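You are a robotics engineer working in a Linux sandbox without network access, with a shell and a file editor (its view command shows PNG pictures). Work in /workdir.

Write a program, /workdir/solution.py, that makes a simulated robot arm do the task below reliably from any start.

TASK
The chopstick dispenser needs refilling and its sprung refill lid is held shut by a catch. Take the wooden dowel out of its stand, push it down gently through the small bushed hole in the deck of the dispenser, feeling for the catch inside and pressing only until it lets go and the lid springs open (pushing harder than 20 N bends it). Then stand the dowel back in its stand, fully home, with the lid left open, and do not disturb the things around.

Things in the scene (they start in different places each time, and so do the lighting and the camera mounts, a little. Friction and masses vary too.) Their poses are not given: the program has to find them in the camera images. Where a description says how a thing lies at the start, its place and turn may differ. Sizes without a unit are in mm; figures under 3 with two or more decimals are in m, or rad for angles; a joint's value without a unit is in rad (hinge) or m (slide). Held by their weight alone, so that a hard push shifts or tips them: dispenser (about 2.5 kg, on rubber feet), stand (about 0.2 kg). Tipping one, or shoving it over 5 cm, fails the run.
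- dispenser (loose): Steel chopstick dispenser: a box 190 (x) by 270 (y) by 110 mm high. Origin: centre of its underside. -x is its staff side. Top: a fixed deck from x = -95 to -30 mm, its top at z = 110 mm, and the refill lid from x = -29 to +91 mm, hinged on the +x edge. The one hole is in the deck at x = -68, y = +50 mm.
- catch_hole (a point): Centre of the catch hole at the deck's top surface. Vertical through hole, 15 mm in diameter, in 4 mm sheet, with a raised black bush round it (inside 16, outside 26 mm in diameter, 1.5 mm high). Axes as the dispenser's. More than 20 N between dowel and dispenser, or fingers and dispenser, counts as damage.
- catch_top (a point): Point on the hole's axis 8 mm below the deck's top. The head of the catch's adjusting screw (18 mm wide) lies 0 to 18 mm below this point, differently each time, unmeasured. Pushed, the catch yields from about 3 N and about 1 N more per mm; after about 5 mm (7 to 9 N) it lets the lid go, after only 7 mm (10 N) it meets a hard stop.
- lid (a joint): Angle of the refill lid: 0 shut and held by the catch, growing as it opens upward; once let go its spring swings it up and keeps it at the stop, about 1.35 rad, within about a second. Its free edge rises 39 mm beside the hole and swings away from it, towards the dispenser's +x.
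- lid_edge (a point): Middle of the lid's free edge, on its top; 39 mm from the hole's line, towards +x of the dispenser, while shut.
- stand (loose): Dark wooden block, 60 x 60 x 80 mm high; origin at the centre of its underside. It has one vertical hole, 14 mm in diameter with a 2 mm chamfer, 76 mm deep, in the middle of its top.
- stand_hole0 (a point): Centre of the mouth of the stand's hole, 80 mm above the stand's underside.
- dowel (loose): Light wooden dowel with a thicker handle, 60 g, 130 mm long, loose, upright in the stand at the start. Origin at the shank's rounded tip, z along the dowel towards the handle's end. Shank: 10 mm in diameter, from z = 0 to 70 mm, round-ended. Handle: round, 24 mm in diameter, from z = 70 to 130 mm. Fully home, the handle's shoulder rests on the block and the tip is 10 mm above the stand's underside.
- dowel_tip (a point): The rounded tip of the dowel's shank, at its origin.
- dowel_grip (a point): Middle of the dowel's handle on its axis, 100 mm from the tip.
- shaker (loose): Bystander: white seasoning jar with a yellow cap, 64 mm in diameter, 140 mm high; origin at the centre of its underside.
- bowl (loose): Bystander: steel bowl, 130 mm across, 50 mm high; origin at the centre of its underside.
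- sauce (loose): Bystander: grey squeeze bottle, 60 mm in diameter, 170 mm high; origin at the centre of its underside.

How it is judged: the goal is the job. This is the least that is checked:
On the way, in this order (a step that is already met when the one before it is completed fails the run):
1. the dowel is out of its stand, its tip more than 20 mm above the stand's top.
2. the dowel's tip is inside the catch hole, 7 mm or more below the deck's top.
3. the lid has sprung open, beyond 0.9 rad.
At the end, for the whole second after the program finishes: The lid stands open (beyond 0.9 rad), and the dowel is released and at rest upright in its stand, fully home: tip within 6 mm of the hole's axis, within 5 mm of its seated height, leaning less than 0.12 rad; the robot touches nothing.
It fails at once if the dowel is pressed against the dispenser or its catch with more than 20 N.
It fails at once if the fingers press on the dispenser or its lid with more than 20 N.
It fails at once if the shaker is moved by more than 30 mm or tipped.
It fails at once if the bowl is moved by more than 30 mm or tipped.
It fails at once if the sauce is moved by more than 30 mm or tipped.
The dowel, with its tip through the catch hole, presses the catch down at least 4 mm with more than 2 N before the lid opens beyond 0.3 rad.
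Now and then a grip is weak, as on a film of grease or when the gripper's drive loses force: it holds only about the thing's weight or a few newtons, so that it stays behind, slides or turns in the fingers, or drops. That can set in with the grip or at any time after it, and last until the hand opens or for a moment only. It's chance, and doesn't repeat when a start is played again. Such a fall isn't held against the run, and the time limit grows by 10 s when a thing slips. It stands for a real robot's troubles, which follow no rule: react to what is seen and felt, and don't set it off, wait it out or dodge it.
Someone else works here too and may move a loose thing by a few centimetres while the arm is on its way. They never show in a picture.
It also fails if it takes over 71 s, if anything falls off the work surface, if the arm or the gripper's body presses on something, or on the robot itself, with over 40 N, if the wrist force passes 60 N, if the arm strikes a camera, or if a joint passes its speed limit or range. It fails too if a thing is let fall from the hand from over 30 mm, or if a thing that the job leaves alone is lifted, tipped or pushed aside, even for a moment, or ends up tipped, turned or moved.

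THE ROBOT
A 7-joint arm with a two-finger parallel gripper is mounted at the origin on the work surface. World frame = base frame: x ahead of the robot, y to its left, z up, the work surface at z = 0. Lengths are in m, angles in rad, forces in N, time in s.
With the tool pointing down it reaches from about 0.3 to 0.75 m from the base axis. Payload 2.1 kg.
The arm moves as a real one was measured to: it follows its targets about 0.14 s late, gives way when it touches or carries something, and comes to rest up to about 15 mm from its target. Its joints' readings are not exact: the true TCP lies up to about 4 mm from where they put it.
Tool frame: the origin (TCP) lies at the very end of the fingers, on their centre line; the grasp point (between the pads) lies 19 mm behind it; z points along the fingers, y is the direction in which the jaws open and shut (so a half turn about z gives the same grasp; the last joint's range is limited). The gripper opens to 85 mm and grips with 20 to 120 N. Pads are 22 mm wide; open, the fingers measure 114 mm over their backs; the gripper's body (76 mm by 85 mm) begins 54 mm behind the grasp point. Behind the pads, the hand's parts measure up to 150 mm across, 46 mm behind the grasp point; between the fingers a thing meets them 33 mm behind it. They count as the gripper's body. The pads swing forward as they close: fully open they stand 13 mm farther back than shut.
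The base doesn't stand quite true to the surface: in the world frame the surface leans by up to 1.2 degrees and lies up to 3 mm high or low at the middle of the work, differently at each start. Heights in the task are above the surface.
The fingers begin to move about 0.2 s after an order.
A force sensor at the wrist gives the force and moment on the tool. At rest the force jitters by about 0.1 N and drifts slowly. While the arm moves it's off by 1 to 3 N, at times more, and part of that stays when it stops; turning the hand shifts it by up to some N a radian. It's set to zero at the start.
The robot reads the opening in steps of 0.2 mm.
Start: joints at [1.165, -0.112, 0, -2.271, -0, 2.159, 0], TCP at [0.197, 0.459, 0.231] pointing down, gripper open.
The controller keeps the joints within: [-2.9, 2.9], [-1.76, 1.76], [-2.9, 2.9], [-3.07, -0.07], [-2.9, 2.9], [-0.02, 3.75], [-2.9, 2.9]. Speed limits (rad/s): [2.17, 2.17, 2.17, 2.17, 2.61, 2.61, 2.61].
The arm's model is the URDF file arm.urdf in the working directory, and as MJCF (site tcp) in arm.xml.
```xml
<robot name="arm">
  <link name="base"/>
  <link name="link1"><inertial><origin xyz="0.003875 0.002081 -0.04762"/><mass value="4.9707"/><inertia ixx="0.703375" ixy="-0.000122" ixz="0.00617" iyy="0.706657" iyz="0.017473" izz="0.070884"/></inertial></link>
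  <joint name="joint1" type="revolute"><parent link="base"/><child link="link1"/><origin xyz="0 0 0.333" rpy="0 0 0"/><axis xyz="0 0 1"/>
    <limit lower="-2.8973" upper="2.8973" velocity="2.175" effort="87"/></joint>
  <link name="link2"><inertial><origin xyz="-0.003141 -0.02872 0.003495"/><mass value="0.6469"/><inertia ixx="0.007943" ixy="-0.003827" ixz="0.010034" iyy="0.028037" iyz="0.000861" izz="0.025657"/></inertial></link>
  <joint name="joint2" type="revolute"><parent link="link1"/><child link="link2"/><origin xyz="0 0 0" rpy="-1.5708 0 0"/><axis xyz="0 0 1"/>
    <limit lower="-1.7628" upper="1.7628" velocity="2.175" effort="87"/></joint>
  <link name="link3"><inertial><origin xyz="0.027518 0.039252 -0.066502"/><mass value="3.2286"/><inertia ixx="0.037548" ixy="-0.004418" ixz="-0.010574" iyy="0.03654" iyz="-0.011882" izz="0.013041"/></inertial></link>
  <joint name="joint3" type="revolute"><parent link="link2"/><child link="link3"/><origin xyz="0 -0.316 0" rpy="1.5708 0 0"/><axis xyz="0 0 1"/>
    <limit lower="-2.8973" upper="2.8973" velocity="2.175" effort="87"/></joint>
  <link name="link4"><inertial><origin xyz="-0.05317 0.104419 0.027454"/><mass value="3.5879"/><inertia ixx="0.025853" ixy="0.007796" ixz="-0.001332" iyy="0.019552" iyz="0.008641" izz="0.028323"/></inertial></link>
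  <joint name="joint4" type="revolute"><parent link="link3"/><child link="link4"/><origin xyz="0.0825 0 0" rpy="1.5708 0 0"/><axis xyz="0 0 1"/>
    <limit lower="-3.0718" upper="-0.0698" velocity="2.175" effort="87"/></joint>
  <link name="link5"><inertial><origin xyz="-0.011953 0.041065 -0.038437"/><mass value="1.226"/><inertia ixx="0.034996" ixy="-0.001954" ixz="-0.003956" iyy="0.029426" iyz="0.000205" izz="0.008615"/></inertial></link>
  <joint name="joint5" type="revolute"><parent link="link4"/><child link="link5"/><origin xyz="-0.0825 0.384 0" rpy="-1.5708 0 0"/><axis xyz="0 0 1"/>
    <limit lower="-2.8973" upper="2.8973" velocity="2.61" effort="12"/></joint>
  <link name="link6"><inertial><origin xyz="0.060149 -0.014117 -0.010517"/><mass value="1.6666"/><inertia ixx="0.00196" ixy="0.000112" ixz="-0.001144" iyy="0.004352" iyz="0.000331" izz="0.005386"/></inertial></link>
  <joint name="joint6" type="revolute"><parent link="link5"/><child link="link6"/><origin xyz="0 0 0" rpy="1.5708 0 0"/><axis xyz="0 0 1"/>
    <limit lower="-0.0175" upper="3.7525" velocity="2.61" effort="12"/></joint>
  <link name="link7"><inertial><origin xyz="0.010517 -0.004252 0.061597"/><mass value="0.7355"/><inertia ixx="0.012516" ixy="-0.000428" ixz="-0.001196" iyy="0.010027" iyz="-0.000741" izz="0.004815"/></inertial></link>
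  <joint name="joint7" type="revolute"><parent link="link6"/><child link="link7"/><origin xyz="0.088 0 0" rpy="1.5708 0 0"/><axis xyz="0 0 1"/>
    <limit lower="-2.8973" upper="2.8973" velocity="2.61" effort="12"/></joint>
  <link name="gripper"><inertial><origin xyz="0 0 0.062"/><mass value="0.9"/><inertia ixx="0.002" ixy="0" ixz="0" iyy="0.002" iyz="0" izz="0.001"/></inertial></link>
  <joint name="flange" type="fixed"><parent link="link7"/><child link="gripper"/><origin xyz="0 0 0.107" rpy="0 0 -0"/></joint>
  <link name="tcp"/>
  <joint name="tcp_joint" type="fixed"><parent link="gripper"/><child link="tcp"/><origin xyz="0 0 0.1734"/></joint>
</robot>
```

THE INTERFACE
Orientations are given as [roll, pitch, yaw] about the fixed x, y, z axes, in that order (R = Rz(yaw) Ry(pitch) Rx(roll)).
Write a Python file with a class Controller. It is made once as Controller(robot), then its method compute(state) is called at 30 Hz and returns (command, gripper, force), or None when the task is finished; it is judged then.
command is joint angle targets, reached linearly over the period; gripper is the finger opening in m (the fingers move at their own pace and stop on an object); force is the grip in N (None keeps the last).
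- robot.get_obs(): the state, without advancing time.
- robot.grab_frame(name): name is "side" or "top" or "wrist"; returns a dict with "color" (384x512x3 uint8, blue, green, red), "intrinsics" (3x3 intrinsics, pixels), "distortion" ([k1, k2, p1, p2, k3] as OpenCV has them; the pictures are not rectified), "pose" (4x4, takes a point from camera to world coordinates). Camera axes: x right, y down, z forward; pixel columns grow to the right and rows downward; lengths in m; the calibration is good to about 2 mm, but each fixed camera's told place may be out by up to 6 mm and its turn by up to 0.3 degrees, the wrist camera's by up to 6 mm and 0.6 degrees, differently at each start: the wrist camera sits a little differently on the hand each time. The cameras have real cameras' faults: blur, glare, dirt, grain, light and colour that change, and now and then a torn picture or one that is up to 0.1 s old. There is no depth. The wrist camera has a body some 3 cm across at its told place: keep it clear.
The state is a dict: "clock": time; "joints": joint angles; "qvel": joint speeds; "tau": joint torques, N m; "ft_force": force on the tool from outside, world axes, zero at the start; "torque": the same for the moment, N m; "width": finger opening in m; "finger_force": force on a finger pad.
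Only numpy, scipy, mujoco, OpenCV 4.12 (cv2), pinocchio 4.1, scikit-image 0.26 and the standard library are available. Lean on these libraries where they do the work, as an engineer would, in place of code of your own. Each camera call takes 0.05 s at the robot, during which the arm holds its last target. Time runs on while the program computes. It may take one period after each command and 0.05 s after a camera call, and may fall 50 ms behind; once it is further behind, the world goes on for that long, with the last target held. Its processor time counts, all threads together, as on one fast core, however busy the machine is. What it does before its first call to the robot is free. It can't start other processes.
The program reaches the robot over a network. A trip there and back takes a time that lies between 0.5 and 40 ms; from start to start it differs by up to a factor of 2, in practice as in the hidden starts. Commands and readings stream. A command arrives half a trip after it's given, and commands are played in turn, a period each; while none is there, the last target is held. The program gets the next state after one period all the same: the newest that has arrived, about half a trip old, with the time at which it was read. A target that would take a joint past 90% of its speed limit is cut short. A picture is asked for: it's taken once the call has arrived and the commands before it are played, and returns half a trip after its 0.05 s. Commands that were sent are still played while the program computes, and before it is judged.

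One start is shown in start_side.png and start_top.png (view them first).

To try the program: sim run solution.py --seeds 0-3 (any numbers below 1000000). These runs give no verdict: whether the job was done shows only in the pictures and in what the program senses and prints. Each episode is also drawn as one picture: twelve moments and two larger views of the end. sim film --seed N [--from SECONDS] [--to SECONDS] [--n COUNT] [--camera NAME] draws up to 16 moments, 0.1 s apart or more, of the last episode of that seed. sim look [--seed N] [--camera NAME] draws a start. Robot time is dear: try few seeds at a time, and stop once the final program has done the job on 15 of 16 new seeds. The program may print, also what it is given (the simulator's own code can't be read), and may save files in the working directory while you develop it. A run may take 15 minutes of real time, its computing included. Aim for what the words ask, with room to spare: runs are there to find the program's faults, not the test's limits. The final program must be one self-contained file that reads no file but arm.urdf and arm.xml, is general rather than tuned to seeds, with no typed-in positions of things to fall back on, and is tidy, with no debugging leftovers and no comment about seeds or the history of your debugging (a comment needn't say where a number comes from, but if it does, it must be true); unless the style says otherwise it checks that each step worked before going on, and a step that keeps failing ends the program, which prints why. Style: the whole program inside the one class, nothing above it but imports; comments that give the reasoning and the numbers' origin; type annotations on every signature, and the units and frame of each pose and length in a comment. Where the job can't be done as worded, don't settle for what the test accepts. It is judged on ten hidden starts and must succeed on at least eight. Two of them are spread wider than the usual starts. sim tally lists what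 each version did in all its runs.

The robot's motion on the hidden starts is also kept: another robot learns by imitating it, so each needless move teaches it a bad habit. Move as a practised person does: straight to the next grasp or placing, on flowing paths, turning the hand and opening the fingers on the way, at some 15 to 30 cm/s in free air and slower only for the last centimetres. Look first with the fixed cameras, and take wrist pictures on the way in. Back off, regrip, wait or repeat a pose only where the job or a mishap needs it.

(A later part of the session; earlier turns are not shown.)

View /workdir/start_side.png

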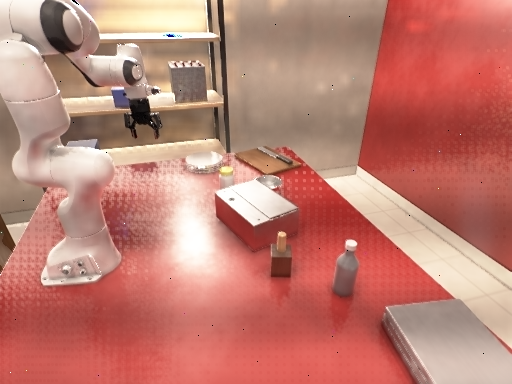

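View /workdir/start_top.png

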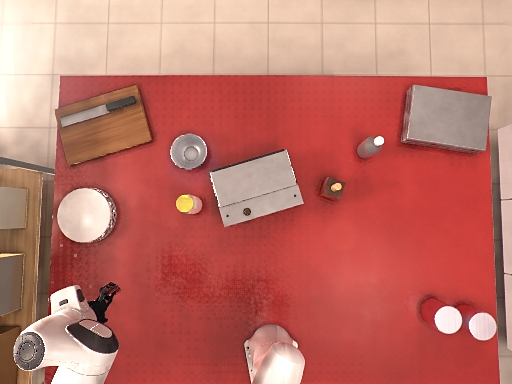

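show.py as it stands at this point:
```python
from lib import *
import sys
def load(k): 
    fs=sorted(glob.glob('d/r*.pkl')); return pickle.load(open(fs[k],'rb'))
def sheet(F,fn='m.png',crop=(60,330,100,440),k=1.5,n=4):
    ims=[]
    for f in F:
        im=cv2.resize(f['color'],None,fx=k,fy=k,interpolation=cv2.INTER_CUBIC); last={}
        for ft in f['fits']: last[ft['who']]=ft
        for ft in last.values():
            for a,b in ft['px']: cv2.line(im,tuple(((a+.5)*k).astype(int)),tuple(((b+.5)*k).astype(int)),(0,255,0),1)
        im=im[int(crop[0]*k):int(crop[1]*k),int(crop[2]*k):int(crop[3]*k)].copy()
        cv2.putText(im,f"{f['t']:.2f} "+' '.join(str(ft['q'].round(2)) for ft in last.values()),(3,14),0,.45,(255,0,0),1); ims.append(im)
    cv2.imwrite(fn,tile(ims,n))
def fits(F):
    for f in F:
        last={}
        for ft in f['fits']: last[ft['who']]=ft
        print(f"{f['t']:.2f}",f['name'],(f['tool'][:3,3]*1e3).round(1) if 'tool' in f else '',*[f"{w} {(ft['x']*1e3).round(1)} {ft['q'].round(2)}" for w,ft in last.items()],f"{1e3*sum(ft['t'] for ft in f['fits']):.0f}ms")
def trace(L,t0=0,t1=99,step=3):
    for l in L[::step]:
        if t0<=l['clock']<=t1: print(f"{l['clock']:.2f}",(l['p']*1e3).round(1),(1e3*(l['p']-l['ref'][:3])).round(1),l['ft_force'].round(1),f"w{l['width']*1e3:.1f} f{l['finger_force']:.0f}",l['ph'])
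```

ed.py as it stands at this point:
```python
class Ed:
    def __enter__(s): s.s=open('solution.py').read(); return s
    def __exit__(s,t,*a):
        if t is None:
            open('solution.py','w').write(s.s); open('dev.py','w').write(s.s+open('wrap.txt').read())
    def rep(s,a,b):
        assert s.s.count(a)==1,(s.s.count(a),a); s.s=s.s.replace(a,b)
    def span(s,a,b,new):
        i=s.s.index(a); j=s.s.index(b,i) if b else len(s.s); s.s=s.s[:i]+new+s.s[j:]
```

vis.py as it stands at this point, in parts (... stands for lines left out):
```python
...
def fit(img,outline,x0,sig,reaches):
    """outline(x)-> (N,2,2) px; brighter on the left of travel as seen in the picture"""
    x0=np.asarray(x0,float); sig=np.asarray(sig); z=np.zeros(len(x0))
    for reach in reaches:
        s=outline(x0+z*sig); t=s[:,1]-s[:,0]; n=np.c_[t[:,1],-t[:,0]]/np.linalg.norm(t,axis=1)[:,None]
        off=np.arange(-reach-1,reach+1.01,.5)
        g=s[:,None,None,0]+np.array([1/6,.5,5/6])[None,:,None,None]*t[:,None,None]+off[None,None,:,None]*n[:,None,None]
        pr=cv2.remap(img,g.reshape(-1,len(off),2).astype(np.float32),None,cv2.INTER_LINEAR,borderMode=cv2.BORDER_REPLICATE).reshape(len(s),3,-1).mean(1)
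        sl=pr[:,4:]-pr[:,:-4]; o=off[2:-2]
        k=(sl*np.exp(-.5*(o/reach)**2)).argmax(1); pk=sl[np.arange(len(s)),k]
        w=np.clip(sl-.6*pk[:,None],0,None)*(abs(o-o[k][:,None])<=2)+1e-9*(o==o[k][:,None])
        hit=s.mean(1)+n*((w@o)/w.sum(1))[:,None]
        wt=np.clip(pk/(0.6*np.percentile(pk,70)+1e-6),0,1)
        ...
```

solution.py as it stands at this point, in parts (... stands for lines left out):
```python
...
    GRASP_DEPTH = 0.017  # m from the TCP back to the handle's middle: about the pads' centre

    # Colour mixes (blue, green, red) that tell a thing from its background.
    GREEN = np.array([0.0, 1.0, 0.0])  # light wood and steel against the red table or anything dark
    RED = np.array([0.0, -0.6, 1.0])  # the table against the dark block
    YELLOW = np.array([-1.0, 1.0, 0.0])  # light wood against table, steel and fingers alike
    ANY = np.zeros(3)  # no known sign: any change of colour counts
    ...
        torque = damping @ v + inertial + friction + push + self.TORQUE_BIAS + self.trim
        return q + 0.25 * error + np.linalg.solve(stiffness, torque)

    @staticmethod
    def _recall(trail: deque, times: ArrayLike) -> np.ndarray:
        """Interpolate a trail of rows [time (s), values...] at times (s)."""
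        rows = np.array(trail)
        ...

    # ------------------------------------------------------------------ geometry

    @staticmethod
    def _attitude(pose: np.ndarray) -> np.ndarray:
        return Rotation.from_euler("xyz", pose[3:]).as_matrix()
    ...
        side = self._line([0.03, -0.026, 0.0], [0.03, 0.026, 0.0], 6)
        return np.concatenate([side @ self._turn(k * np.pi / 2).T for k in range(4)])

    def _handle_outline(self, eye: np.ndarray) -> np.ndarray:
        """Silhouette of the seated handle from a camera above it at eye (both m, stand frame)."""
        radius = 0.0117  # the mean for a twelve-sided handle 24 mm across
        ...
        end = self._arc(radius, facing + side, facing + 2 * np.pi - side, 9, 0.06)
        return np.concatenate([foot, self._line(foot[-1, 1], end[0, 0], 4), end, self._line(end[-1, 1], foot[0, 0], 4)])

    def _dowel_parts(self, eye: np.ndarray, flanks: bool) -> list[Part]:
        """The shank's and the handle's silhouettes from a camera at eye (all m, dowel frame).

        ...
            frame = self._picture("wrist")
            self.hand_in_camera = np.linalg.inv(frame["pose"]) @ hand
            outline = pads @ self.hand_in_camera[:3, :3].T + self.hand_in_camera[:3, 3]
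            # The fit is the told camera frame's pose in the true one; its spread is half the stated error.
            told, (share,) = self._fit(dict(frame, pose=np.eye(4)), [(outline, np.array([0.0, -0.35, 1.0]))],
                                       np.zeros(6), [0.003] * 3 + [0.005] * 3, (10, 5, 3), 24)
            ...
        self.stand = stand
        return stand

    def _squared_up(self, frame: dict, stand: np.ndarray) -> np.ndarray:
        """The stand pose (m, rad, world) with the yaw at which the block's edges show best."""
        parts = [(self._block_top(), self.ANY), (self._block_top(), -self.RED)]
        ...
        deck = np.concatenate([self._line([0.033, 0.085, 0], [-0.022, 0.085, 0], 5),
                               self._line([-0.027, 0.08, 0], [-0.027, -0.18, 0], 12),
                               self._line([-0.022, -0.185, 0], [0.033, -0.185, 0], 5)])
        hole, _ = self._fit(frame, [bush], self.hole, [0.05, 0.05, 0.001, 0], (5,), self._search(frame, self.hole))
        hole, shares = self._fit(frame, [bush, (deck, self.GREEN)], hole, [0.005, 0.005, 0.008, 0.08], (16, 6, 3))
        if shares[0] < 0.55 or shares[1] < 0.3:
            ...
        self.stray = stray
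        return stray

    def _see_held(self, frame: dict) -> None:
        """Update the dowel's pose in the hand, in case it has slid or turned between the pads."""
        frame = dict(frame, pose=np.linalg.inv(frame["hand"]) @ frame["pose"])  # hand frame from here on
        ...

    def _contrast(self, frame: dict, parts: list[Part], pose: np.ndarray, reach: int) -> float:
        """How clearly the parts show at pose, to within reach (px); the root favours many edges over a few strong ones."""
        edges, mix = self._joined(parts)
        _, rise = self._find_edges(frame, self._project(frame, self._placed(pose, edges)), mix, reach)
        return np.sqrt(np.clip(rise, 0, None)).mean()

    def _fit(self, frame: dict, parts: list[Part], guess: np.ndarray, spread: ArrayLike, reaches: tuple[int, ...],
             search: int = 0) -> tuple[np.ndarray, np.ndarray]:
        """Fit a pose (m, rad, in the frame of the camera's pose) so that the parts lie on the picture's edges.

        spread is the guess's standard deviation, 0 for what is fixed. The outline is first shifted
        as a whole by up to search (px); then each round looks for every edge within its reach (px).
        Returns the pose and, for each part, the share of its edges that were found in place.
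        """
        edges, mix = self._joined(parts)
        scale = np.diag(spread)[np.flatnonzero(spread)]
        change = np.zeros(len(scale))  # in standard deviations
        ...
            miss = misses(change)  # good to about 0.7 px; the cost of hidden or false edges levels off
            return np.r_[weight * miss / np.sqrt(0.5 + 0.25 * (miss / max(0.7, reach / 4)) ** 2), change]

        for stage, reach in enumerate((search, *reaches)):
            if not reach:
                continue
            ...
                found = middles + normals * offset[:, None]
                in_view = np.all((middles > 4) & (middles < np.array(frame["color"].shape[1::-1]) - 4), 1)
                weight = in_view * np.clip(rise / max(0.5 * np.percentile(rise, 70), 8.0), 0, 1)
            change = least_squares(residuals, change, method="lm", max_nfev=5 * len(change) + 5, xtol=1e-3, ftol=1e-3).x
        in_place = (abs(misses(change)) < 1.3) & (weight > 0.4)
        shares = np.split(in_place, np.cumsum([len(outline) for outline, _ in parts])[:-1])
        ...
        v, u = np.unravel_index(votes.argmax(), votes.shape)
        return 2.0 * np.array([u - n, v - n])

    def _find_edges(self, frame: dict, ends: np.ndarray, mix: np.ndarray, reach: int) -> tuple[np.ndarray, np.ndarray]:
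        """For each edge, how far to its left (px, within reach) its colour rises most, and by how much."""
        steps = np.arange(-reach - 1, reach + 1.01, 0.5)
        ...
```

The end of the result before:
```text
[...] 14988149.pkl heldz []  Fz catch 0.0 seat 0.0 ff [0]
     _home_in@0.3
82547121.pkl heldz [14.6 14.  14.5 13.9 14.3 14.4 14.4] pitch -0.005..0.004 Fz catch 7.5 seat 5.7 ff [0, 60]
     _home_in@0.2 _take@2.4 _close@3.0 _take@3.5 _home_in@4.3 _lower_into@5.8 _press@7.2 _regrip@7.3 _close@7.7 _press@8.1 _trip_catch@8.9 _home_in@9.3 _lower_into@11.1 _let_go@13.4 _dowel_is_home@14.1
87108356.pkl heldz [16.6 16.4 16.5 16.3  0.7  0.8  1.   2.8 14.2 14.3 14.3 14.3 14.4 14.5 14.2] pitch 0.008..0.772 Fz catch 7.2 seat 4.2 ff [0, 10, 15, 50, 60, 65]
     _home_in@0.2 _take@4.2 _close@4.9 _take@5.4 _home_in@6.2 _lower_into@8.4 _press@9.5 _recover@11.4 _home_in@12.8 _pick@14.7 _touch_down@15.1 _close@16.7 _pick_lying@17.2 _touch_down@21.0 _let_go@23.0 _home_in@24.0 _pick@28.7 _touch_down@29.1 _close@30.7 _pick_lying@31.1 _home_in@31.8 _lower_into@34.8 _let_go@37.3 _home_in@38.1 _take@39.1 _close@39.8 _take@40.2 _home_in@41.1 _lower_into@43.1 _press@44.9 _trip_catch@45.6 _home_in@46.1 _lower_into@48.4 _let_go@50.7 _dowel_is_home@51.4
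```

```bash
cd /workdir; python -c "
from show import *
L,F=load(-4); A=[f for f in F if f['t']>13]; fits(A)
L,F=load(-3); fits(F[:9]); sheet(A[:9]+F[:9],n=5,k=.8,crop=(0,384,0,512))"
```

View /workdir/m.png

View /workdir/pics/film_37_16.png

```text
13.25 wrist [ 601.  -201.6  274.8] _see_empty_stand [ 600.9 -204.3   76.1 1410.1] [1.   0.67] _see_held [ 0.2  0.  15.9  2.2 24.4  0. ] [1.   0.91 0.29] 22ms
13.52 wrist [ 601.2 -202.   241.2] _see_empty_stand [ 600.7 -203.9   76.1 1403. ] [1.   0.46] _see_held [ 0.5  0.3 15.2 -4.1 43.2  0. ] [0.67 1.   0.57] 18ms
17.18 wrist [ 600.6 -202.3  163.5] _see_full_stand [ 636.9 -151.3   73.   802.4] [0.32 0.29] 18ms
17.32 wrist [ 600.5 -202.3  163.3] _see_full_stand [ 636.4 -152.6   74.2  806. ] [0.32 0.33] 14ms
17.41 wrist [ 600.5 -202.3  163.3] _see_full_stand [ 636.4 -152.5   74.1  806.7] [0.32 0.33] 14ms
18.03 wrist [ 601.5 -202.6  165.1] _see_full_stand [ 642.  -154.8   78.8  336.7] [0.27 0.29] 11ms
18.17 wrist [ 601.5 -202.6  165.1] _see_full_stand [ 643.6 -153.9   75.1  293.4] [0.18 0.33] 14ms
18.30 wrist [ 601.5 -202.6  165.3] _see_full_stand [ 637.5 -148.1   81.2  867.8] [0.36 0.17] 14ms
19.90 wrist [ 601.4 -201.6  289.2] 0ms
19.96 top [0. 0. 0.] 0ms
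0.06 wrist [182.3 394.1 374.1] _calibrate [ 1.7  2.5 -1.1 -1.3 -0.9 -1.9] [1.] 14ms
0.12 top [0. 0. 0.] 0ms
1.73 wrist [510.9 388.7 224.8] _see_full_stand [ 563.6  379.7   76.6 1110.5] [0.36 0.25] 17ms
2.00 wrist [570.1 376.  222.8] _see_full_stand [609.8 429.   84.1 232.7] [0.32 0.25] 16ms
2.27 wrist [579.8 372.5 222.4] _see_full_stand [615.9 425.1  80.9 165.1] [0.27 0.21] 15ms
2.53 wrist [579.9 372.6 222. ] _see_full_stand [616.9 425.8  78.5 159.4] [0.27 0.21] 12ms
2.80 wrist [580.  372.6 222.2] _see_full_stand [616.8 425.8  78.8 159.3] [0.32 0.17] 15ms
3.07 wrist [580.  372.7 222.6] _see_full_stand [617.1 426.   78.8 173.2] [0.32 0.21] 11ms
3.33 wrist [580.1 372.7 222.6] _see_full_stand [616.1 425.5  80.3  49. ] [0.27 0.08] 14ms
```

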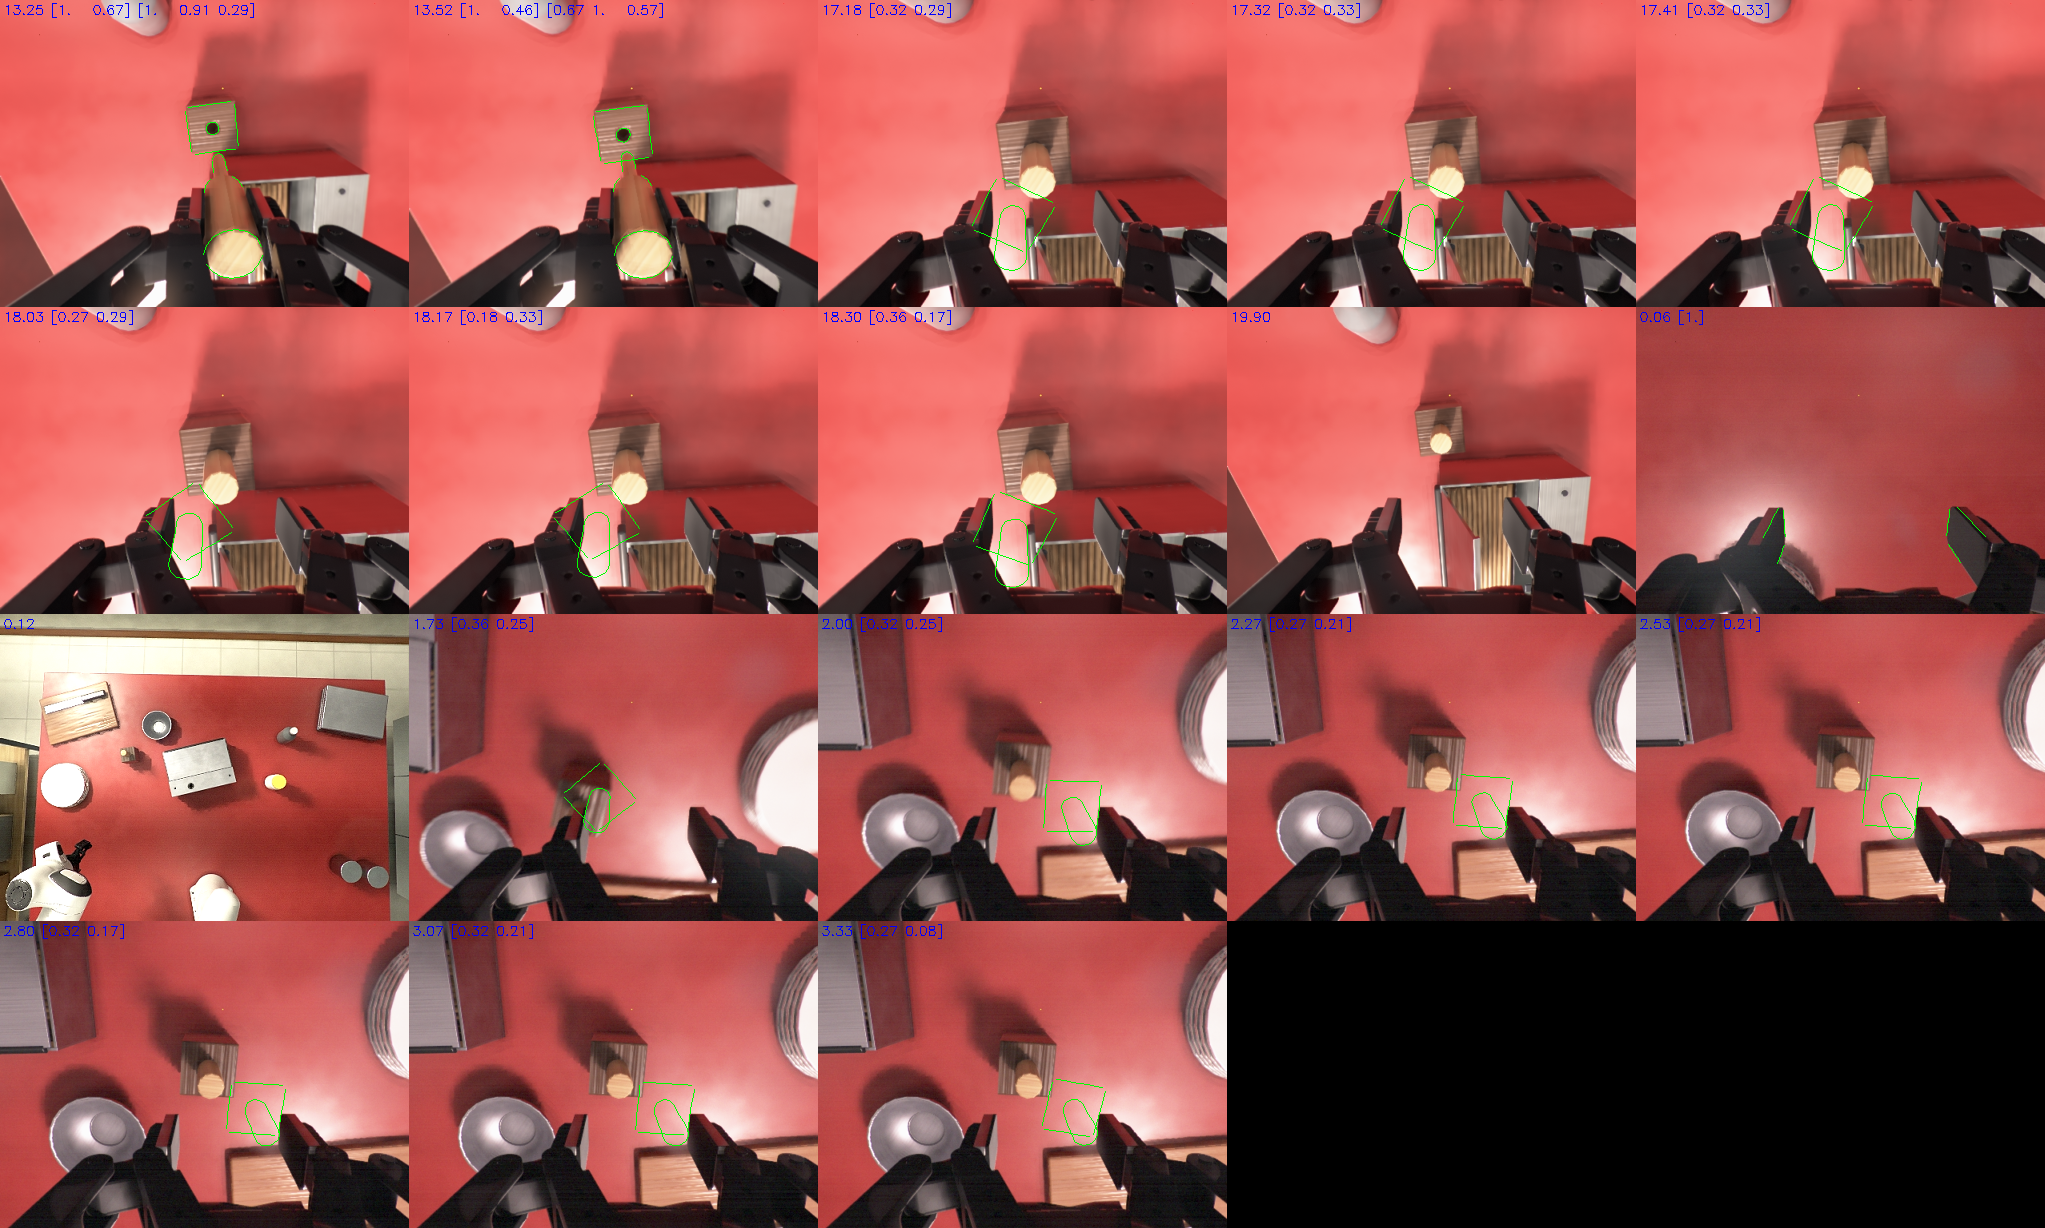

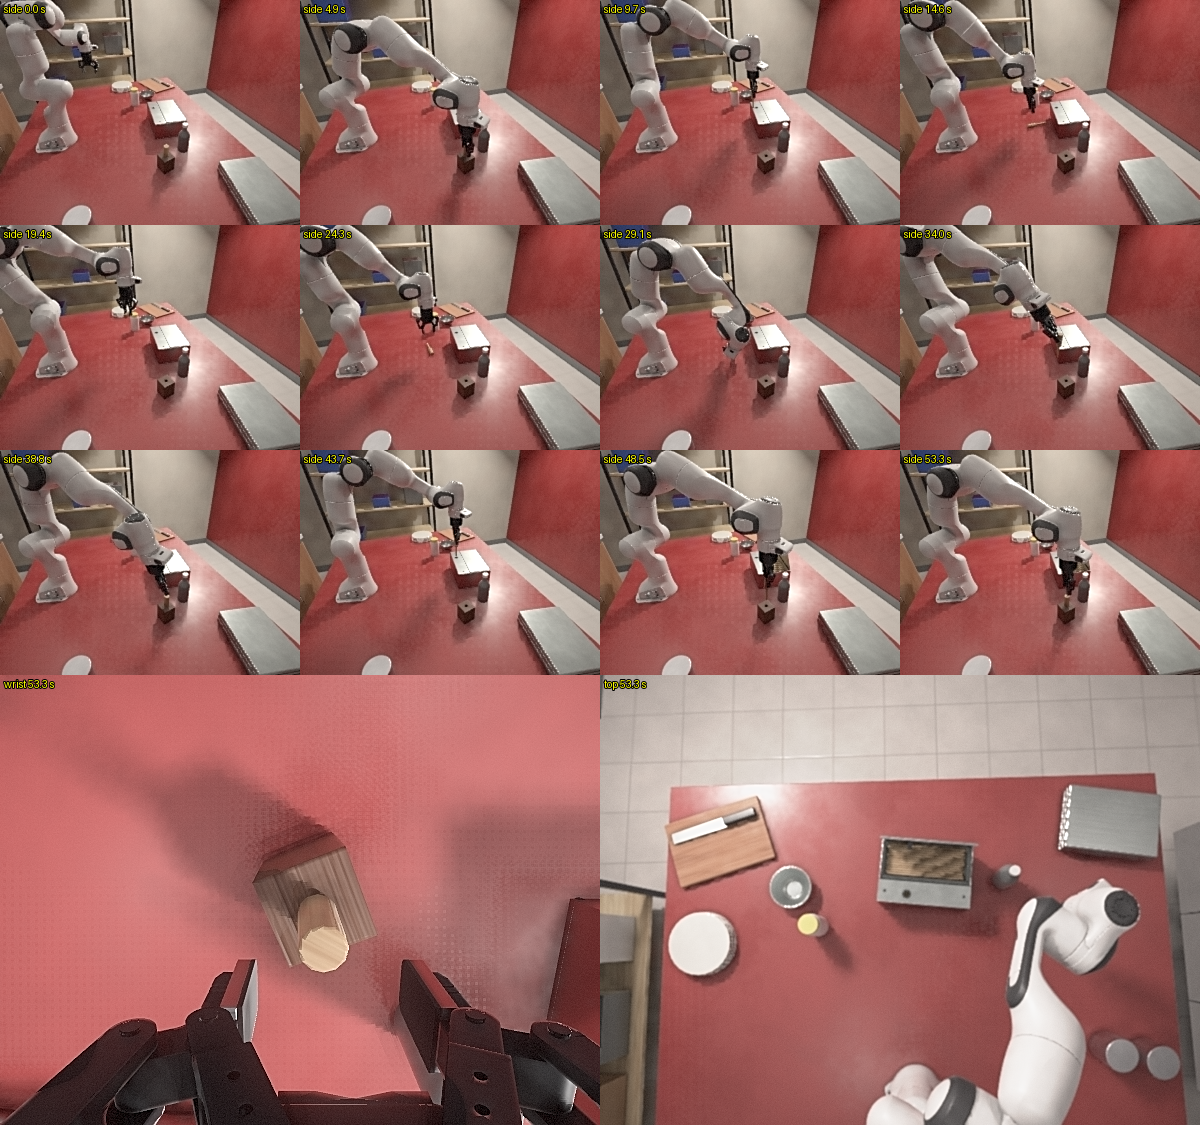

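```bash
cd /workdir; python - <<'E'
from ed import *
with Ed() as e:
    e.span("    def _handle_outline(","    def _dowel_parts(",'''    def _handle_parts(self, eye: np.ndarray) -> list[Part]:
        """The seated handle from a camera above it at eye (all m, stand frame).

        The parts are the end face's far and near rims, and the silhouette of the side, which may be in shade.
        """
        radius = 0.0117  # the mean for a twelve-sided handle 24 mm across
        facing = np.arctan2(eye[1], eye[0])
        side = np.arccos(radius / max(np.hypot(*eye[:2]), 0.013))
        foot = self._arc(radius, facing - side, facing + side, 5)
        far = self._arc(radius, facing + side, facing + 2 * np.pi - side, 10, 0.06)
        flanks = [self._line(far[-1, 1], foot[0, 0], 4), foot, self._line(foot[-1, 1], far[0, 0], 4)]
        return [(far, self.WOOD), (foot + 0.06 * self.UP, self.ANY), (np.concatenate(flanks), self.WOOD)]

''')
    e.rep("  # light wood and steel against the red table or anything dark\n","  # steel against the red table and the black bush\n    WOOD = np.array([-0.6, 1.3, 0.0])  # light wood against the block and the table, more than white glare\n")
    e.span("            # The fit is the told camera","    def _squared_up(",'''            parts = [(outline, np.array([0.0, -0.35, 1.0]))]  # the grey pads against the red table
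            frame["pose"] = np.eye(4)
            # The fit is the told camera frame's pose in the true one; its spread is half the stated error.
            guess = self._candidates(frame, parts, np.zeros(6))[0]
            told, (share,) = self._fit(frame, parts, guess, [0.003] * 3 + [0.005] * 3, (10, 5, 3))
            if share > 0.6:
                self.mount_error[:3, :3] = self._attitude(told).T
                self.mount_error[:3, 3] = -told[:3] @ self._attitude(told)
                return

    def _see_full_stand(self, frame: dict) -> np.ndarray | None:
        far, (near, _), side = self._handle_parts(self._eye(frame, self.stand))
        for stand in self._candidates(frame, [far, (near, self.WOOD), side], self.stand):
            stand, _ = self._fit(frame, self._handle_parts(self._eye(frame, stand)), stand, [0.01, 0.01, 0, 0], (7,))
            stand = self._squared_up(frame, stand)
            parts = [*self._handle_parts(self._eye(frame, stand)), (self._block_top(), self.ANY)]
            stand, shares = self._fit(frame, parts, stand, [0.01, 0.01, 0.005, 0.1], (5, 3))
            # Wood grain has edges too, but only the handle's end is much lighter than the block.
            end, block = (np.median(self._sample(frame, frame["smooth"], self._placed(stand, ring[:, 0]))[:, 1])
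                          for ring in (self._arc(0.007, 0, 2 * np.pi, 8, 0.06), self._arc(0.025, 0, 2 * np.pi, 16)))
            if shares[0] >= 0.5 and shares.mean() > 0.5 and end > 1.15 * block:
                self.stand = stand
                return stand
        return None

    def _see_empty_stand(self, frame: dict) -> np.ndarray | None:
        # The height is known from the grasp: pushing the stand about does not change it.
        hole = (self._arc(0.008, 0, 2 * np.pi, 12), np.full(3, -0.5))  # dark to the middle of the chamfer
        rough = [hole, (self._block_top(), -self.RED)]
        for stand in self._candidates(frame, rough, self.stand):
            stand, _ = self._fit(frame, rough, stand, [0.01, 0.01, 0, 0], (4,))
            stand, shares = self._fit(frame, [hole, (self._block_top(), self.ANY)], self._squared_up(frame, stand),
                                      [0.01, 0.01, 0, 0.1], (5, 3))
            if shares[0] > 0.3 and shares[1] > 0.4:
                self.stand = stand
                return stand
        return None

''')
    e.span("        hole, _ = self._fit(frame, [bush]","    def _see_held(",'''        for hole in self._candidates(frame, [bush], self.hole):
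            hole, _ = self._fit(frame, [bush], hole, [0.01, 0.01, 0, 0], (5,))
            hole, shares = self._fit(frame, [bush, (deck, self.GREEN)], hole, [0.005, 0.005, 0.008, 0.08], (16, 6, 3))
            if shares[0] > 0.5 and shares[1] > 0.4:
                self.hole = hole
                return hole
        return None

    def _see_stray(self, frame: dict) -> np.ndarray | None:
        lying = self.stray[4] > 1.0
        spread = [0.01, 0.01, 0.002, 0, 0, 0.15] if lying else [0.006, 0.006, 0.006, 0.06, 0.06, 0]
        for stray in self._candidates(frame, self._dowel_parts(self._eye(frame, self.stray), True)[:2], self.stray):
            for reaches in ((9,), (6, 3)):
                stray, shares = self._fit(frame, self._dowel_parts(self._eye(frame, stray), True), stray, spread, reaches)
            if shares.mean() > 0.55:
                self.stray = stray
                return stray
        return None

''')
    e.span("    @staticmethod\n    def _search(","    @staticmethod\n    def _project(","")
    e.span("    def _fit(","        edges, mix = self._joined(parts)\n        scale",'''    def _fit(self, frame: dict, parts: list[Part], guess: np.ndarray, spread: ArrayLike,
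             reaches: tuple[int, ...]) -> tuple[np.ndarray, np.ndarray]:
        """Fit a pose (m, rad, in the frame of the camera's pose) so that the parts lie on the picture's edges.

        spread is the guess's standard deviation, 0 for what is fixed. Each round looks for every
        edge within its reach (px). Returns the pose and, for each part, the share of its edges
        that were found in place.
        """
''')
    e.span("        for stage, reach in","            change = least_squares(",'''        for reach in reaches:
            ends = pixels(change)
            middles, normals = ends.mean(1), self._normals(ends)
            offset, rise = self._find_edges(frame, ends, mix, reach)
            found = middles + normals * offset[:, None]
            in_view = np.all((middles > 4) & (middles < np.array(frame["color"].shape[1::-1]) - 4), 1)
            weight = in_view * np.clip(rise / max(0.5 * np.percentile(rise, 70), 8.0), 0, 1)
''')
    e.span("    @staticmethod\n    def _best_shift(","    def _find_edges(",'''    def _candidates(self, frame: dict, parts: list[Part], pose: np.ndarray) -> list[np.ndarray]:
        """Shifts in x and y of pose (m, rad, in the frame of the camera's pose) at which the parts show.

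        First comes the best within 12 mm, then the best two others within 70 mm, in case someone
        has moved the thing. Every edge votes for the shifts that put it on a slope of its own sign.
        """
        edges, mix = self._joined(parts)
        edges = self._placed(pose, edges)
        ends = self._project(frame, edges)
        n = 60  # half-size pixels searched each way
        half = cv2.GaussianBlur(frame["smooth"][::2, ::2], (0, 0), 1.0)
        slopes = np.pad(np.dstack([cv2.Sobel(half, -1, 1, 0), cv2.Sobel(half, -1, 0, 1)]), ((2 * n,), (2 * n,), (0,)))
        votes = np.zeros((2 * n + 1, 2 * n + 1), np.float32)
        for (u, v), normal, colour in zip(np.round(ends.mean(1) / 2).astype(int) + n, self._normals(ends), mix):
            if 0 <= u < half.shape[1] + 2 * n and 0 <= v < half.shape[0] + 2 * n:
                rise = slopes[v:v + 2 * n + 1, u:u + 2 * n + 1] @ np.outer(normal, colour).ravel().astype(np.float32)
                votes += rise / (60 + abs(rise))  # saturating, so that glare cannot outvote the shape
        probes = self._project(frame, edges.mean((0, 1)) + np.array([[0, 0, 0], [0.001, 0, 0], [0, 0.001, 0]]))
        pixel_shifts = 2.0 * np.mgrid[-n:n + 1, -n:n + 1][::-1].reshape(2, -1).T
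        shifts = pixel_shifts @ np.linalg.pinv((probes[1:] - probes[0]) / 0.001)  # m
        votes, found = votes.ravel(), []
        for radius in (0.012, 0.07, 0.07):
            shift = shifts[np.where(np.hypot(*shifts.T) < radius, votes, -np.inf).argmax()]
            found.append(np.r_[pose[:2] + shift, pose[2:]])
            votes[np.hypot(*(shifts - shift).T) < 0.006] = -np.inf
        return found

''')
E
cat > b4.py <<'E'
from show import *
import dev
np.set_printoptions(precision=2)
class R:
    def get_obs(s): return {}
    def grab_frame(s,n): return s.f
r=R(); c=dev.Controller(r); c.now=0
sm=lambda f: dict(f,smooth=cv2.GaussianBlur(f['color'].astype(np.float32),(0,0),.8),rec=dict(f,fits=[]))
rng=np.random.default_rng(0)
from collections import Counter
N=Counter(); bad=[]; T=[]
for fn in sorted(glob.glob('d/r*.pkl'))[3:]:
    F=pickle.load(open(fn,'rb'))[1]
    for f in F:
        for w in ('_see_full_stand','_see_empty_stand','_see_hole'):
            g=[t['guess'] for t in F[F.index(f) if 0 else 0]['fits'] if 0] or [t['guess'] for t in f['fits'] if t['who']==w]
            if not g or (f['t']>6.8 and '14988149' in fn): continue
            g=g[0].copy()
            if w=='_see_full_stand' and '43610868' in fn and f['t']>15: g=np.array([.6007,-.204,.076,1.4])
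            if '14988149' in fn: g=np.array([.582,.373,.08,0])
            c.stand=c.hole=g.copy(); fr=sm(f); t=time.time(); a=getattr(c,w)(fr); T.append(time.time()-t); N[w,a is not None]+=1
            if a is None: bad.append(fr['rec'])
            else:
                an=rng.uniform(0,7); g2=g+np.r_[.04*np.cos(an),.04*np.sin(an),0,rng.uniform(-.15,.15)]; c.stand=c.hole=g2; fr=sm(f); t=time.time(); b=getattr(c,w)(fr); T.append(time.time()-t)
                k='miss' if b is None else 'ok' if np.linalg.norm((a-b)[:2])<.003 else 'WRONG'; N[w,'moved',k]+=1
                if k=='WRONG': bad.append(fr['rec']); print(w,(b-a)*1e3)
for k in sorted(N,key=str): print(k,N[k])
print(np.percentile(T,[50,90,100])*1e3)
sheet(bad[:30],n=6,k=.9,crop=(40,340,70,440))
X=[]
for f in sorted(glob.glob('d/s*.pkl')):
    d=pickle.load(open(f,'rb')); r.f=d['wrist']; r.get_obs=lambda: d['st']; c.state=d['st']; c.mount_error=np.eye(4); c._calibrate(); X.append(np.r_[c.mount_error[:3,3]*1e3,c.F[-1]['fits'][-1]['q']])
print(np.array(X).T)
E
python b4.py;  python -c "
from show import *
L,F=load(-1); v=np.array([abs(l['qvel']) for l in L])
for l in L[::4]:
  if abs(l['qvel']).max()>1.3: print(round(l['clock'],1),l['qvel'].round(1),l['joints'].round(2),l['ref'][3:].round(2),(1e3*(l['p']-l['ref'][:3])).round(),l['ph'])
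print(max(L,key=lambda l:l['ft_force'][2])['clock']); trace(L,16.2,17.4,2); trace(L,30.2,31.4,2); fits([f for f in F if 12<f['t']<36])"
```

View /workdir/m.png

```text
_see_empty_stand [-13.07 -34.42   0.   181.84]
_see_empty_stand [22.23 -6.88  0.   31.43]
_see_empty_stand [   3.05   37.02    0.   -206.67]
_see_empty_stand [ -36.69  -13.88    0.   -754.73]
('_see_empty_stand', 'moved', 'WRONG') 4
('_see_empty_stand', 'moved', 'ok') 54
('_see_empty_stand', True) 58
('_see_full_stand', 'moved', 'miss') 1
('_see_full_stand', 'moved', 'ok') 92
('_see_full_stand', False) 8
('_see_full_stand', True) 93
('_see_hole', 'moved', 'ok') 55
('_see_hole', True) 55
[24.   34.68 69.3 ]
[[-2.76  3.5  -0.76 -0.83 -0.56 -1.74 -2.3  -2.59  1.87  1.33 -0.03  3.13 -2.85 -1.55  5.   -1.79]
 [-3.31 -2.22 -3.8  -0.14  2.43  4.64 -0.88 -0.17 -1.38 -0.18  1.04 -2.4  -0.81 -3.99  0.35 -2.57]
 [ 1.68  1.18 -1.09  3.34 -3.18 -0.33  4.85  2.35  1.51  2.21  4.93 -2.85  3.48 -2.02  4.64  1.15]
 [ 1.    1.    1.    1.    0.97  0.93  1.    1.    1.    1.    1.    1.    1.    1.    1.    1.  ]]
25.2 [ 0.1  0.2  0.   0.3 -0.2 -0.4  1.5] [ 0.06 -0.39 -0.   -2.52 -0.12  2.07 -1.02] [0.   0.15 1.04] [-2.  1. -2.] _recover/_pick_lying/_pick/_home_in
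33.5 [-0.3 -0.3  0.  -0.5 -0.4  1.3 -0.9] [-0.41 -0.2   0.   -2.27 -0.02  2.13  0.42] [ 0.   -0.14 -0.76] [-5. 20. -3.] _put_back/_home_in
33.7 [-0.4 -0.2  0.  -0.6 -0.1  1.5 -1.2] [-0.46 -0.23  0.   -2.35 -0.06  2.32  0.28] [ 0.   -0.29 -0.64] [-5. 20. -2.] _put_back/_home_in
33.8 [-0.5  0.  -0.  -0.5  0.5  1.7 -1.8] [-0.53 -0.24  0.   -2.42 -0.04  2.53  0.09] [ 0.   -0.43 -0.52] [-6. 18. -2.] _put_back/_home_in
34.0 [-0.2  0.3 -0.  -0.   0.9  0.6 -1.5] [-0.6  -0.2   0.   -2.47  0.19  2.79 -0.33] [ 0.   -0.65 -0.34] [-11.  24.  -6.] _put_back/_home_in
34.1 [ 0.   0.2  0.   0.2  1.8  0.2 -2. ] [-0.61 -0.17  0.   -2.47  0.36  2.85 -0.54] [ 0.   -0.74 -0.27] [-12.  32.  -8.] _put_back/_home_in
34.3 [-0.   0.1 -0.   0.2  1.4  0.  -1.5] [-0.62 -0.14  0.   -2.43  0.67  2.85 -0.89] [ 0.   -0.75 -0.25] [-3. 25. 16.] _put_back/_home_in
34.5 [-0.1  0.3 -0.   0.1  1.2 -0.  -1.5] [-0.63 -0.1   0.   -2.39  1.01  2.85 -1.27] [ 0.   -0.75 -0.25] [ 1. 14. 33.] _put_back/_home_in
34.7 [ 0.   0.5 -0.   0.2  1.7  0.1 -1.8] [-0.63 -0.04  0.   -2.37  1.22  2.86 -1.48] [ 0.   -0.73 -0.25] [ 0.  6. 31.] _put_back/_home_in
38.3 [-0.1 -0.  -0.   0.  -1.5 -0.2  1.4] [-0.63  0.11  0.   -2.33  1.    2.89 -1.31] [ 0.   -0.56 -0.23] [1. 0. 0.] _take/_home_in
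38.5 [-0.2  0.   0.   0.1 -1.8 -0.5  1.4] [-0.65  0.11  0.   -2.33  0.82  2.85 -1.16] [ 0.   -0.49 -0.22] [-2.  1. -0.] _take/_home_in
17.1333
16.20 [416.2   5.4  10.9] [ 0.3 -0.4  2.4] [-2.9  1.7  0.3] w54.9 f0 _recover/_pick_lying/_pick/_touch_down
16.27 [416.2   5.4   8.8] [ 0.3 -0.4  2.2] [-2.8  1.1 -0.1] w54.9 f0 _recover/_pick_lying/_pick/_touch_down
16.33 [416.2   5.4   6.8] [ 0.4 -0.4  2.1] [-2.7  1.1 -0.2] w54.9 f0 _recover/_pick_lying/_pick/_touch_down
16.40 [416.2   5.4   4.8] [ 0.3 -0.4  1.9] [-2.5  1.9  0.3] w54.9 f0 _recover/_pick_lying/_pick/_touch_down
16.47 [416.2   5.4   3.1] [ 0.3 -0.4  1.4] [-2.5  1.7 -0.1] w54.9 f0 _recover/_pick_lying/_pick/_touch_down
16.53 [416.1   5.4   1.9] [ 0.2 -0.4  0.8] [-2.5  1.4 -0.1] w54.9 f0 _recover/_pick_lying/_pick/_touch_down
16.60 [416.    5.4   1.3] [ 0.1 -0.4  0.4] [-2.8  1.4 -0.1] w54.9 f0 _recover/_pick_lying/_pick/_touch_down
16.67 [416.    5.4   1.2] [ 0.1 -0.4  0.4] [-2.5  1.3  0.2] w54.9 f0 _recover/_pick_lying/_pick/_touch_down
16.73 [416.    5.4   1.2] [ 0.1 -0.4  0.4] [-2.6  1.4  0.1] w54.9 f0 _recover/_pick_lying/_pick/_close/_wait
16.80 [416.    5.4   1.2] [ 0.1 -0.4  0.4] [-2.6  1.4  0.2] w54.9 f0 _recover/_pick_lying/_pick/_close/_wait
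16.87 [416.    5.4   1.2] [ 0.1 -0.4  0.4] [-2.5  1.3  0.1] w54.9 f0 _recover/_pick_lying/_pick/_close/_wait
16.93 [416.    5.4   1.2] [ 0.1 -0.4  0.4] [-2.6  1.4  0. ] w52.5 f0 _recover/_pick_lying/_pick/_close/_wait
17.00 [416.    5.4   1.2] [ 0.1 -0.4  0.4] [-2.6  1.4  0. ] w42.9 f0 _recover/_pick_lying/_pick/_close
17.07 [416.    5.4   1.2] [ 0.1 -0.4  0.4] [-2.7  1.4  0. ] w32.9 f0 _recover/_pick_lying/_pick/_close
17.13 [416.4   4.8   1.5] [ 0.5 -0.9  0.7] [-6.4 -3.3 14.2] w23.1 f22 _recover/_pick_lying/_pick/_close
17.20 [416.7   4.6   1.8] [ 0.8 -1.2  0.9] [-3.2  0.2  1.8] w22.0 f59 _recover/_pick_lying/_move
17.27 [416.7   4.7   1.8] [ 0.8 -1.1 -0.1] [-2.7  0.   1.4] w22.0 f59 _recover/_pick_lying/_move
17.33 [416.8   4.8   1.9] [ 0.9 -1.  -3.3] [-2.5  1.  -1.2] w22.0 f59 _recover/_pick_lying/_move
17.40 [416.7   5.3   3.6] [ 0.8 -0.5 -8.9] [-2.9  1.7 -1.9] w22.0 f59 _recover/_pick_lying/_move
30.21 [400.1  -1.9  16.2] [-0.6 -1.8  1.2] [-2.   5.6  2.2] w54.9 f0 _recover/_pick_lying/_pick/_touch_down
30.27 [400.3  -0.6  14.9] [-0.4 -1.9  1.3] [-1.5  5.1  2.3] w54.9 f0 _recover/_pick_lying/_pick/_touch_down
30.34 [400.3   0.7  13.7] [-0.2 -1.9  1.4] [-2.1  5.7  1.9] w54.9 f0 _recover/_pick_lying/_pick/_touch_down
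30.41 [400.3   1.9  12.5] [-0.2 -1.7  1.3] [-1.9  5.7  2.3] w54.9 f0 _recover/_pick_lying/_pick/_touch_down
30.48 [400.2   2.9  11.5] [-0.2 -1.4  0.9] [-1.8  5.6  2.3] w54.9 f0 _recover/_pick_lying/_pick/_touch_down
30.54 [400.2   3.5  10.8] [-0.2 -1.   0.6] [-1.9  5.8  2.5] w54.9 f0 _recover/_pick_lying/_pick/_touch_down
30.61 [400.2   3.7  10.6] [-0.2 -0.9  0.4] [-1.8  5.5  2.3] w54.9 f0 _recover/_pick_lying/_pick/_touch_down
30.68 [400.2   3.7  10.6] [-0.2 -0.9  0.4] [-1.7  5.5  2.4] w54.9 f0 _recover/_pick_lying/_pick/_close/_wait
30.74 [400.2   3.7  10.6] [-0.2 -0.9  0.4] [-1.8  5.6  2.4] w54.9 f0 _recover/_pick_lying/_pick/_close/_wait
30.81 [400.2   3.7  10.6] [-0.2 -0.9  0.4] [-1.9  5.6  2.4] w54.9 f0 _recover/_pick_lying/_pick/_close/_wait
30.88 [400.2   3.8  10.6] [-0.2 -0.9  0.4] [-1.8  5.5  2.4] w54.9 f0 _recover/_pick_lying/_pick/_close/_wait
30.94 [400.2   3.7  10.6] [-0.2 -0.9  0.4] [-1.9  5.6  2.2] w48.0 f0 _recover/_pick_lying/_pick/_close/_wait
31.01 [400.2   3.7  10.6] [-0.2 -0.9  0.4] [-1.7  5.6  2.3] w37.9 f0 _recover/_pick_lying/_pick/_close
31.07 [400.2   3.7  10.6] [-0.2 -0.9  0.4] [-1.6  5.6  2.3] w27.9 f0 _recover/_pick_lying/_pick/_close
31.14 [400.4   3.8  10.7] [-0.  -0.8  0.5] [-2.2  5.   6.1] w21.8 f59 _recover/_pick_lying/_move
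31.21 [400.4   3.9  10.7] [-0.  -0.8  0.3] [-2.1  4.7  6.2] w21.8 f59 _recover/_pick_lying/_move
31.27 [400.4   3.8  10.8] [ 0.  -0.8 -1.2] [-2.1  5.5  3.7] w21.8 f59 _recover/_pick_lying/_move
31.34 [400.4   3.9  11.2] [-0.  -0.7 -4.7] [-1.8  5.7  1.1] w21.8 f59 _recover/_pick_lying/_move
12.42 wrist [562.   16.9 289.8] _see_stray [ 551.7   48.9  194.7 -345.1 -120.9 -102.9] [0.   0.14 0.29] 15ms
12.58 top [0. 0. 0.] 0ms
13.28 wrist [481.5  13.7 273.4] _see_stray [ 408.8    4.9   15.2    0.  1570.8 3225.7] [1.   0.95] 12ms
13.53 wrist [414.9   8.3 266. ] _see_stray [ 410.5    5.9   10.8    0.  1570.8 3226. ] [1.   1.   0.86] 11ms
13.80 wrist [414.3   5.4 240.6] _see_stray [ 410.9    5.9    9.2    0.  1570.8 3226.7] [1.   1.   0.71] 7ms
14.07 wrist [415.4   5.4 202.2] _see_stray [ 411.1    5.8    8.7    0.  1570.8 3227.2] [1.   0.86 0.86] 11ms
14.33 wrist [415.3   5.4 167.9] _see_stray [ 411.1    5.6    9.     0.  1570.8 3227.5] [1.   0.81 0.86] 9ms
14.60 wrist [416.    5.4 129.5] _see_stray [ 410.9    5.4    9.8    0.  1570.8 3227.1] [1.   0.86 0.86] 10ms
23.99 wrist [401.8   5.1  77.1] _see_stray [  400.4    -0.7    11.9     0.   1570.8 -1503.4] [1.   0.86 0.86] 11ms
24.26 wrist [398.8   5.1 119.9] _see_stray [  400.4    -0.4    11.3     0.   1570.8 -1504.4] [1.   0.71 0.86] 12ms
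24.52 wrist [400.1   5.1 178.1] _see_stray [  400.4    -0.     10.2     0.   1570.8 -1503.5] [1.   0.86 0.86] 12ms
24.78 wrist [399.9   4.  230. ] _see_stray [  400.3     0.4     9.1     0.   1570.8 -1504.1] [1.   1.   0.86] 8ms
25.05 wrist [398.1  -1.4 237.2] _see_stray [  400.8    -0.     11.4     0.   1570.8 -1501.3] [1. 1. 1.] 10ms
25.32 wrist [398.1  -3.4 240.5] _see_stray [  401.     -0.2    11.8     0.   1570.8 -1500.1] [1. 1. 1.] 12ms
25.57 wrist [399.4  -6.8 242.4] _see_stray [  400.9    -0.8    13.1     0.   1570.8 -1503.9] [1. 1. 1.] 11ms
25.84 wrist [401.2 -14.3 244.8] _see_stray [  401.3    -0.8    11.      0.   1570.8 -1505. ] [0.5 1.  1. ] 8ms
26.11 wrist [401.1 -18.4 247.3] _see_stray [  401.3    -1.2    13.      0.   1570.8 -1501.2] [0.75 1.  ] 7ms
26.37 wrist [401.3 -21.5 249.3] _see_stray [  401.5    -1.3    12.7     0.   1570.8 -1502.2] [1. 1.] 9ms
26.63 wrist [401.9 -24.8 250.9] _see_stray [  401.5    -0.9    11.9     0.   1570.8 -1503.9] [1. 1. 1.] 8ms
26.90 wrist [402.9 -27.7 253.5] _see_stray [  401.4    -0.5    11.1     0.   1570.8 -1506.9] [1. 1. 1.] 8ms
27.16 wrist [404.3 -31.5 255.4] _see_stray [  401.4    -0.2    10.6     0.   1570.8 -1508.1] [1. 1. 1.] 9ms
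27.43 wrist [404.5 -35.4 256.7] _see_stray [  401.6     0.     10.3     0.   1570.8 -1507.7] [1.   0.86 1.  ] 9ms
27.69 wrist [402.9 -36.9 247.2] _see_stray [  401.7     0.6     8.4     0.   1570.8 -1504.4] [1.   0.76 1.  ] 11ms
27.95 wrist [404.4 -37.1 209.4] _see_stray [  401.6     0.6     8.2     0.   1570.8 -1503.9] [1.   0.67 1.  ] 9ms
28.22 wrist [404.1 -37.8 174.8] _see_stray [  401.3     0.3     9.5     0.   1570.8 -1504.9] [1.   0.71 0.86] 13ms
28.48 wrist [404.  -37.6 138.5] _see_stray [  401.     -0.     10.5     0.   1570.8 -1505.1] [1.   0.9  0.86] 14ms
28.74 wrist [403.7 -37.3  99.9] _see_stray [  400.7    -0.4    11.4     0.   1570.8 -1505.4] [1.   0.76 1.  ] 11ms
33.98 wrist [ 477.6 -305.   277. ] _see_empty_stand [ 497.7 -379.1   80.7  283.8] [0.58 0.75] _see_held [  7.4   0.    0.7  -2.1 772.2   0. ] [0.67 0.91 0.  ] 25ms
34.24 wrist [ 486.  -342.   272.8] _see_empty_stand [ 497.1 -377.9   80.7  272.4] [1.   0.67] _see_held [  7.3   0.3   0.8  -5.1 765.4   0. ] [0.67 0.91 0.14] 25ms
34.50 wrist [ 495.3 -358.5  275.4] _see_empty_stand [ 496.6 -377.5   80.7  275.8] [1.   0.67] _see_held [  6.4   0.3   1.    1.6 683.8   0. ] [1.   1.   0.29] 21ms
34.77 wrist [ 493.9 -373.5  236.2] _see_empty_stand [ 496.  -377.3   80.7  294.4] [0.58 0.5 ] _see_held [  4.9   0.6   2.8  -3.5 658.    0. ] [1.   0.91 0.71] 20ms
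```

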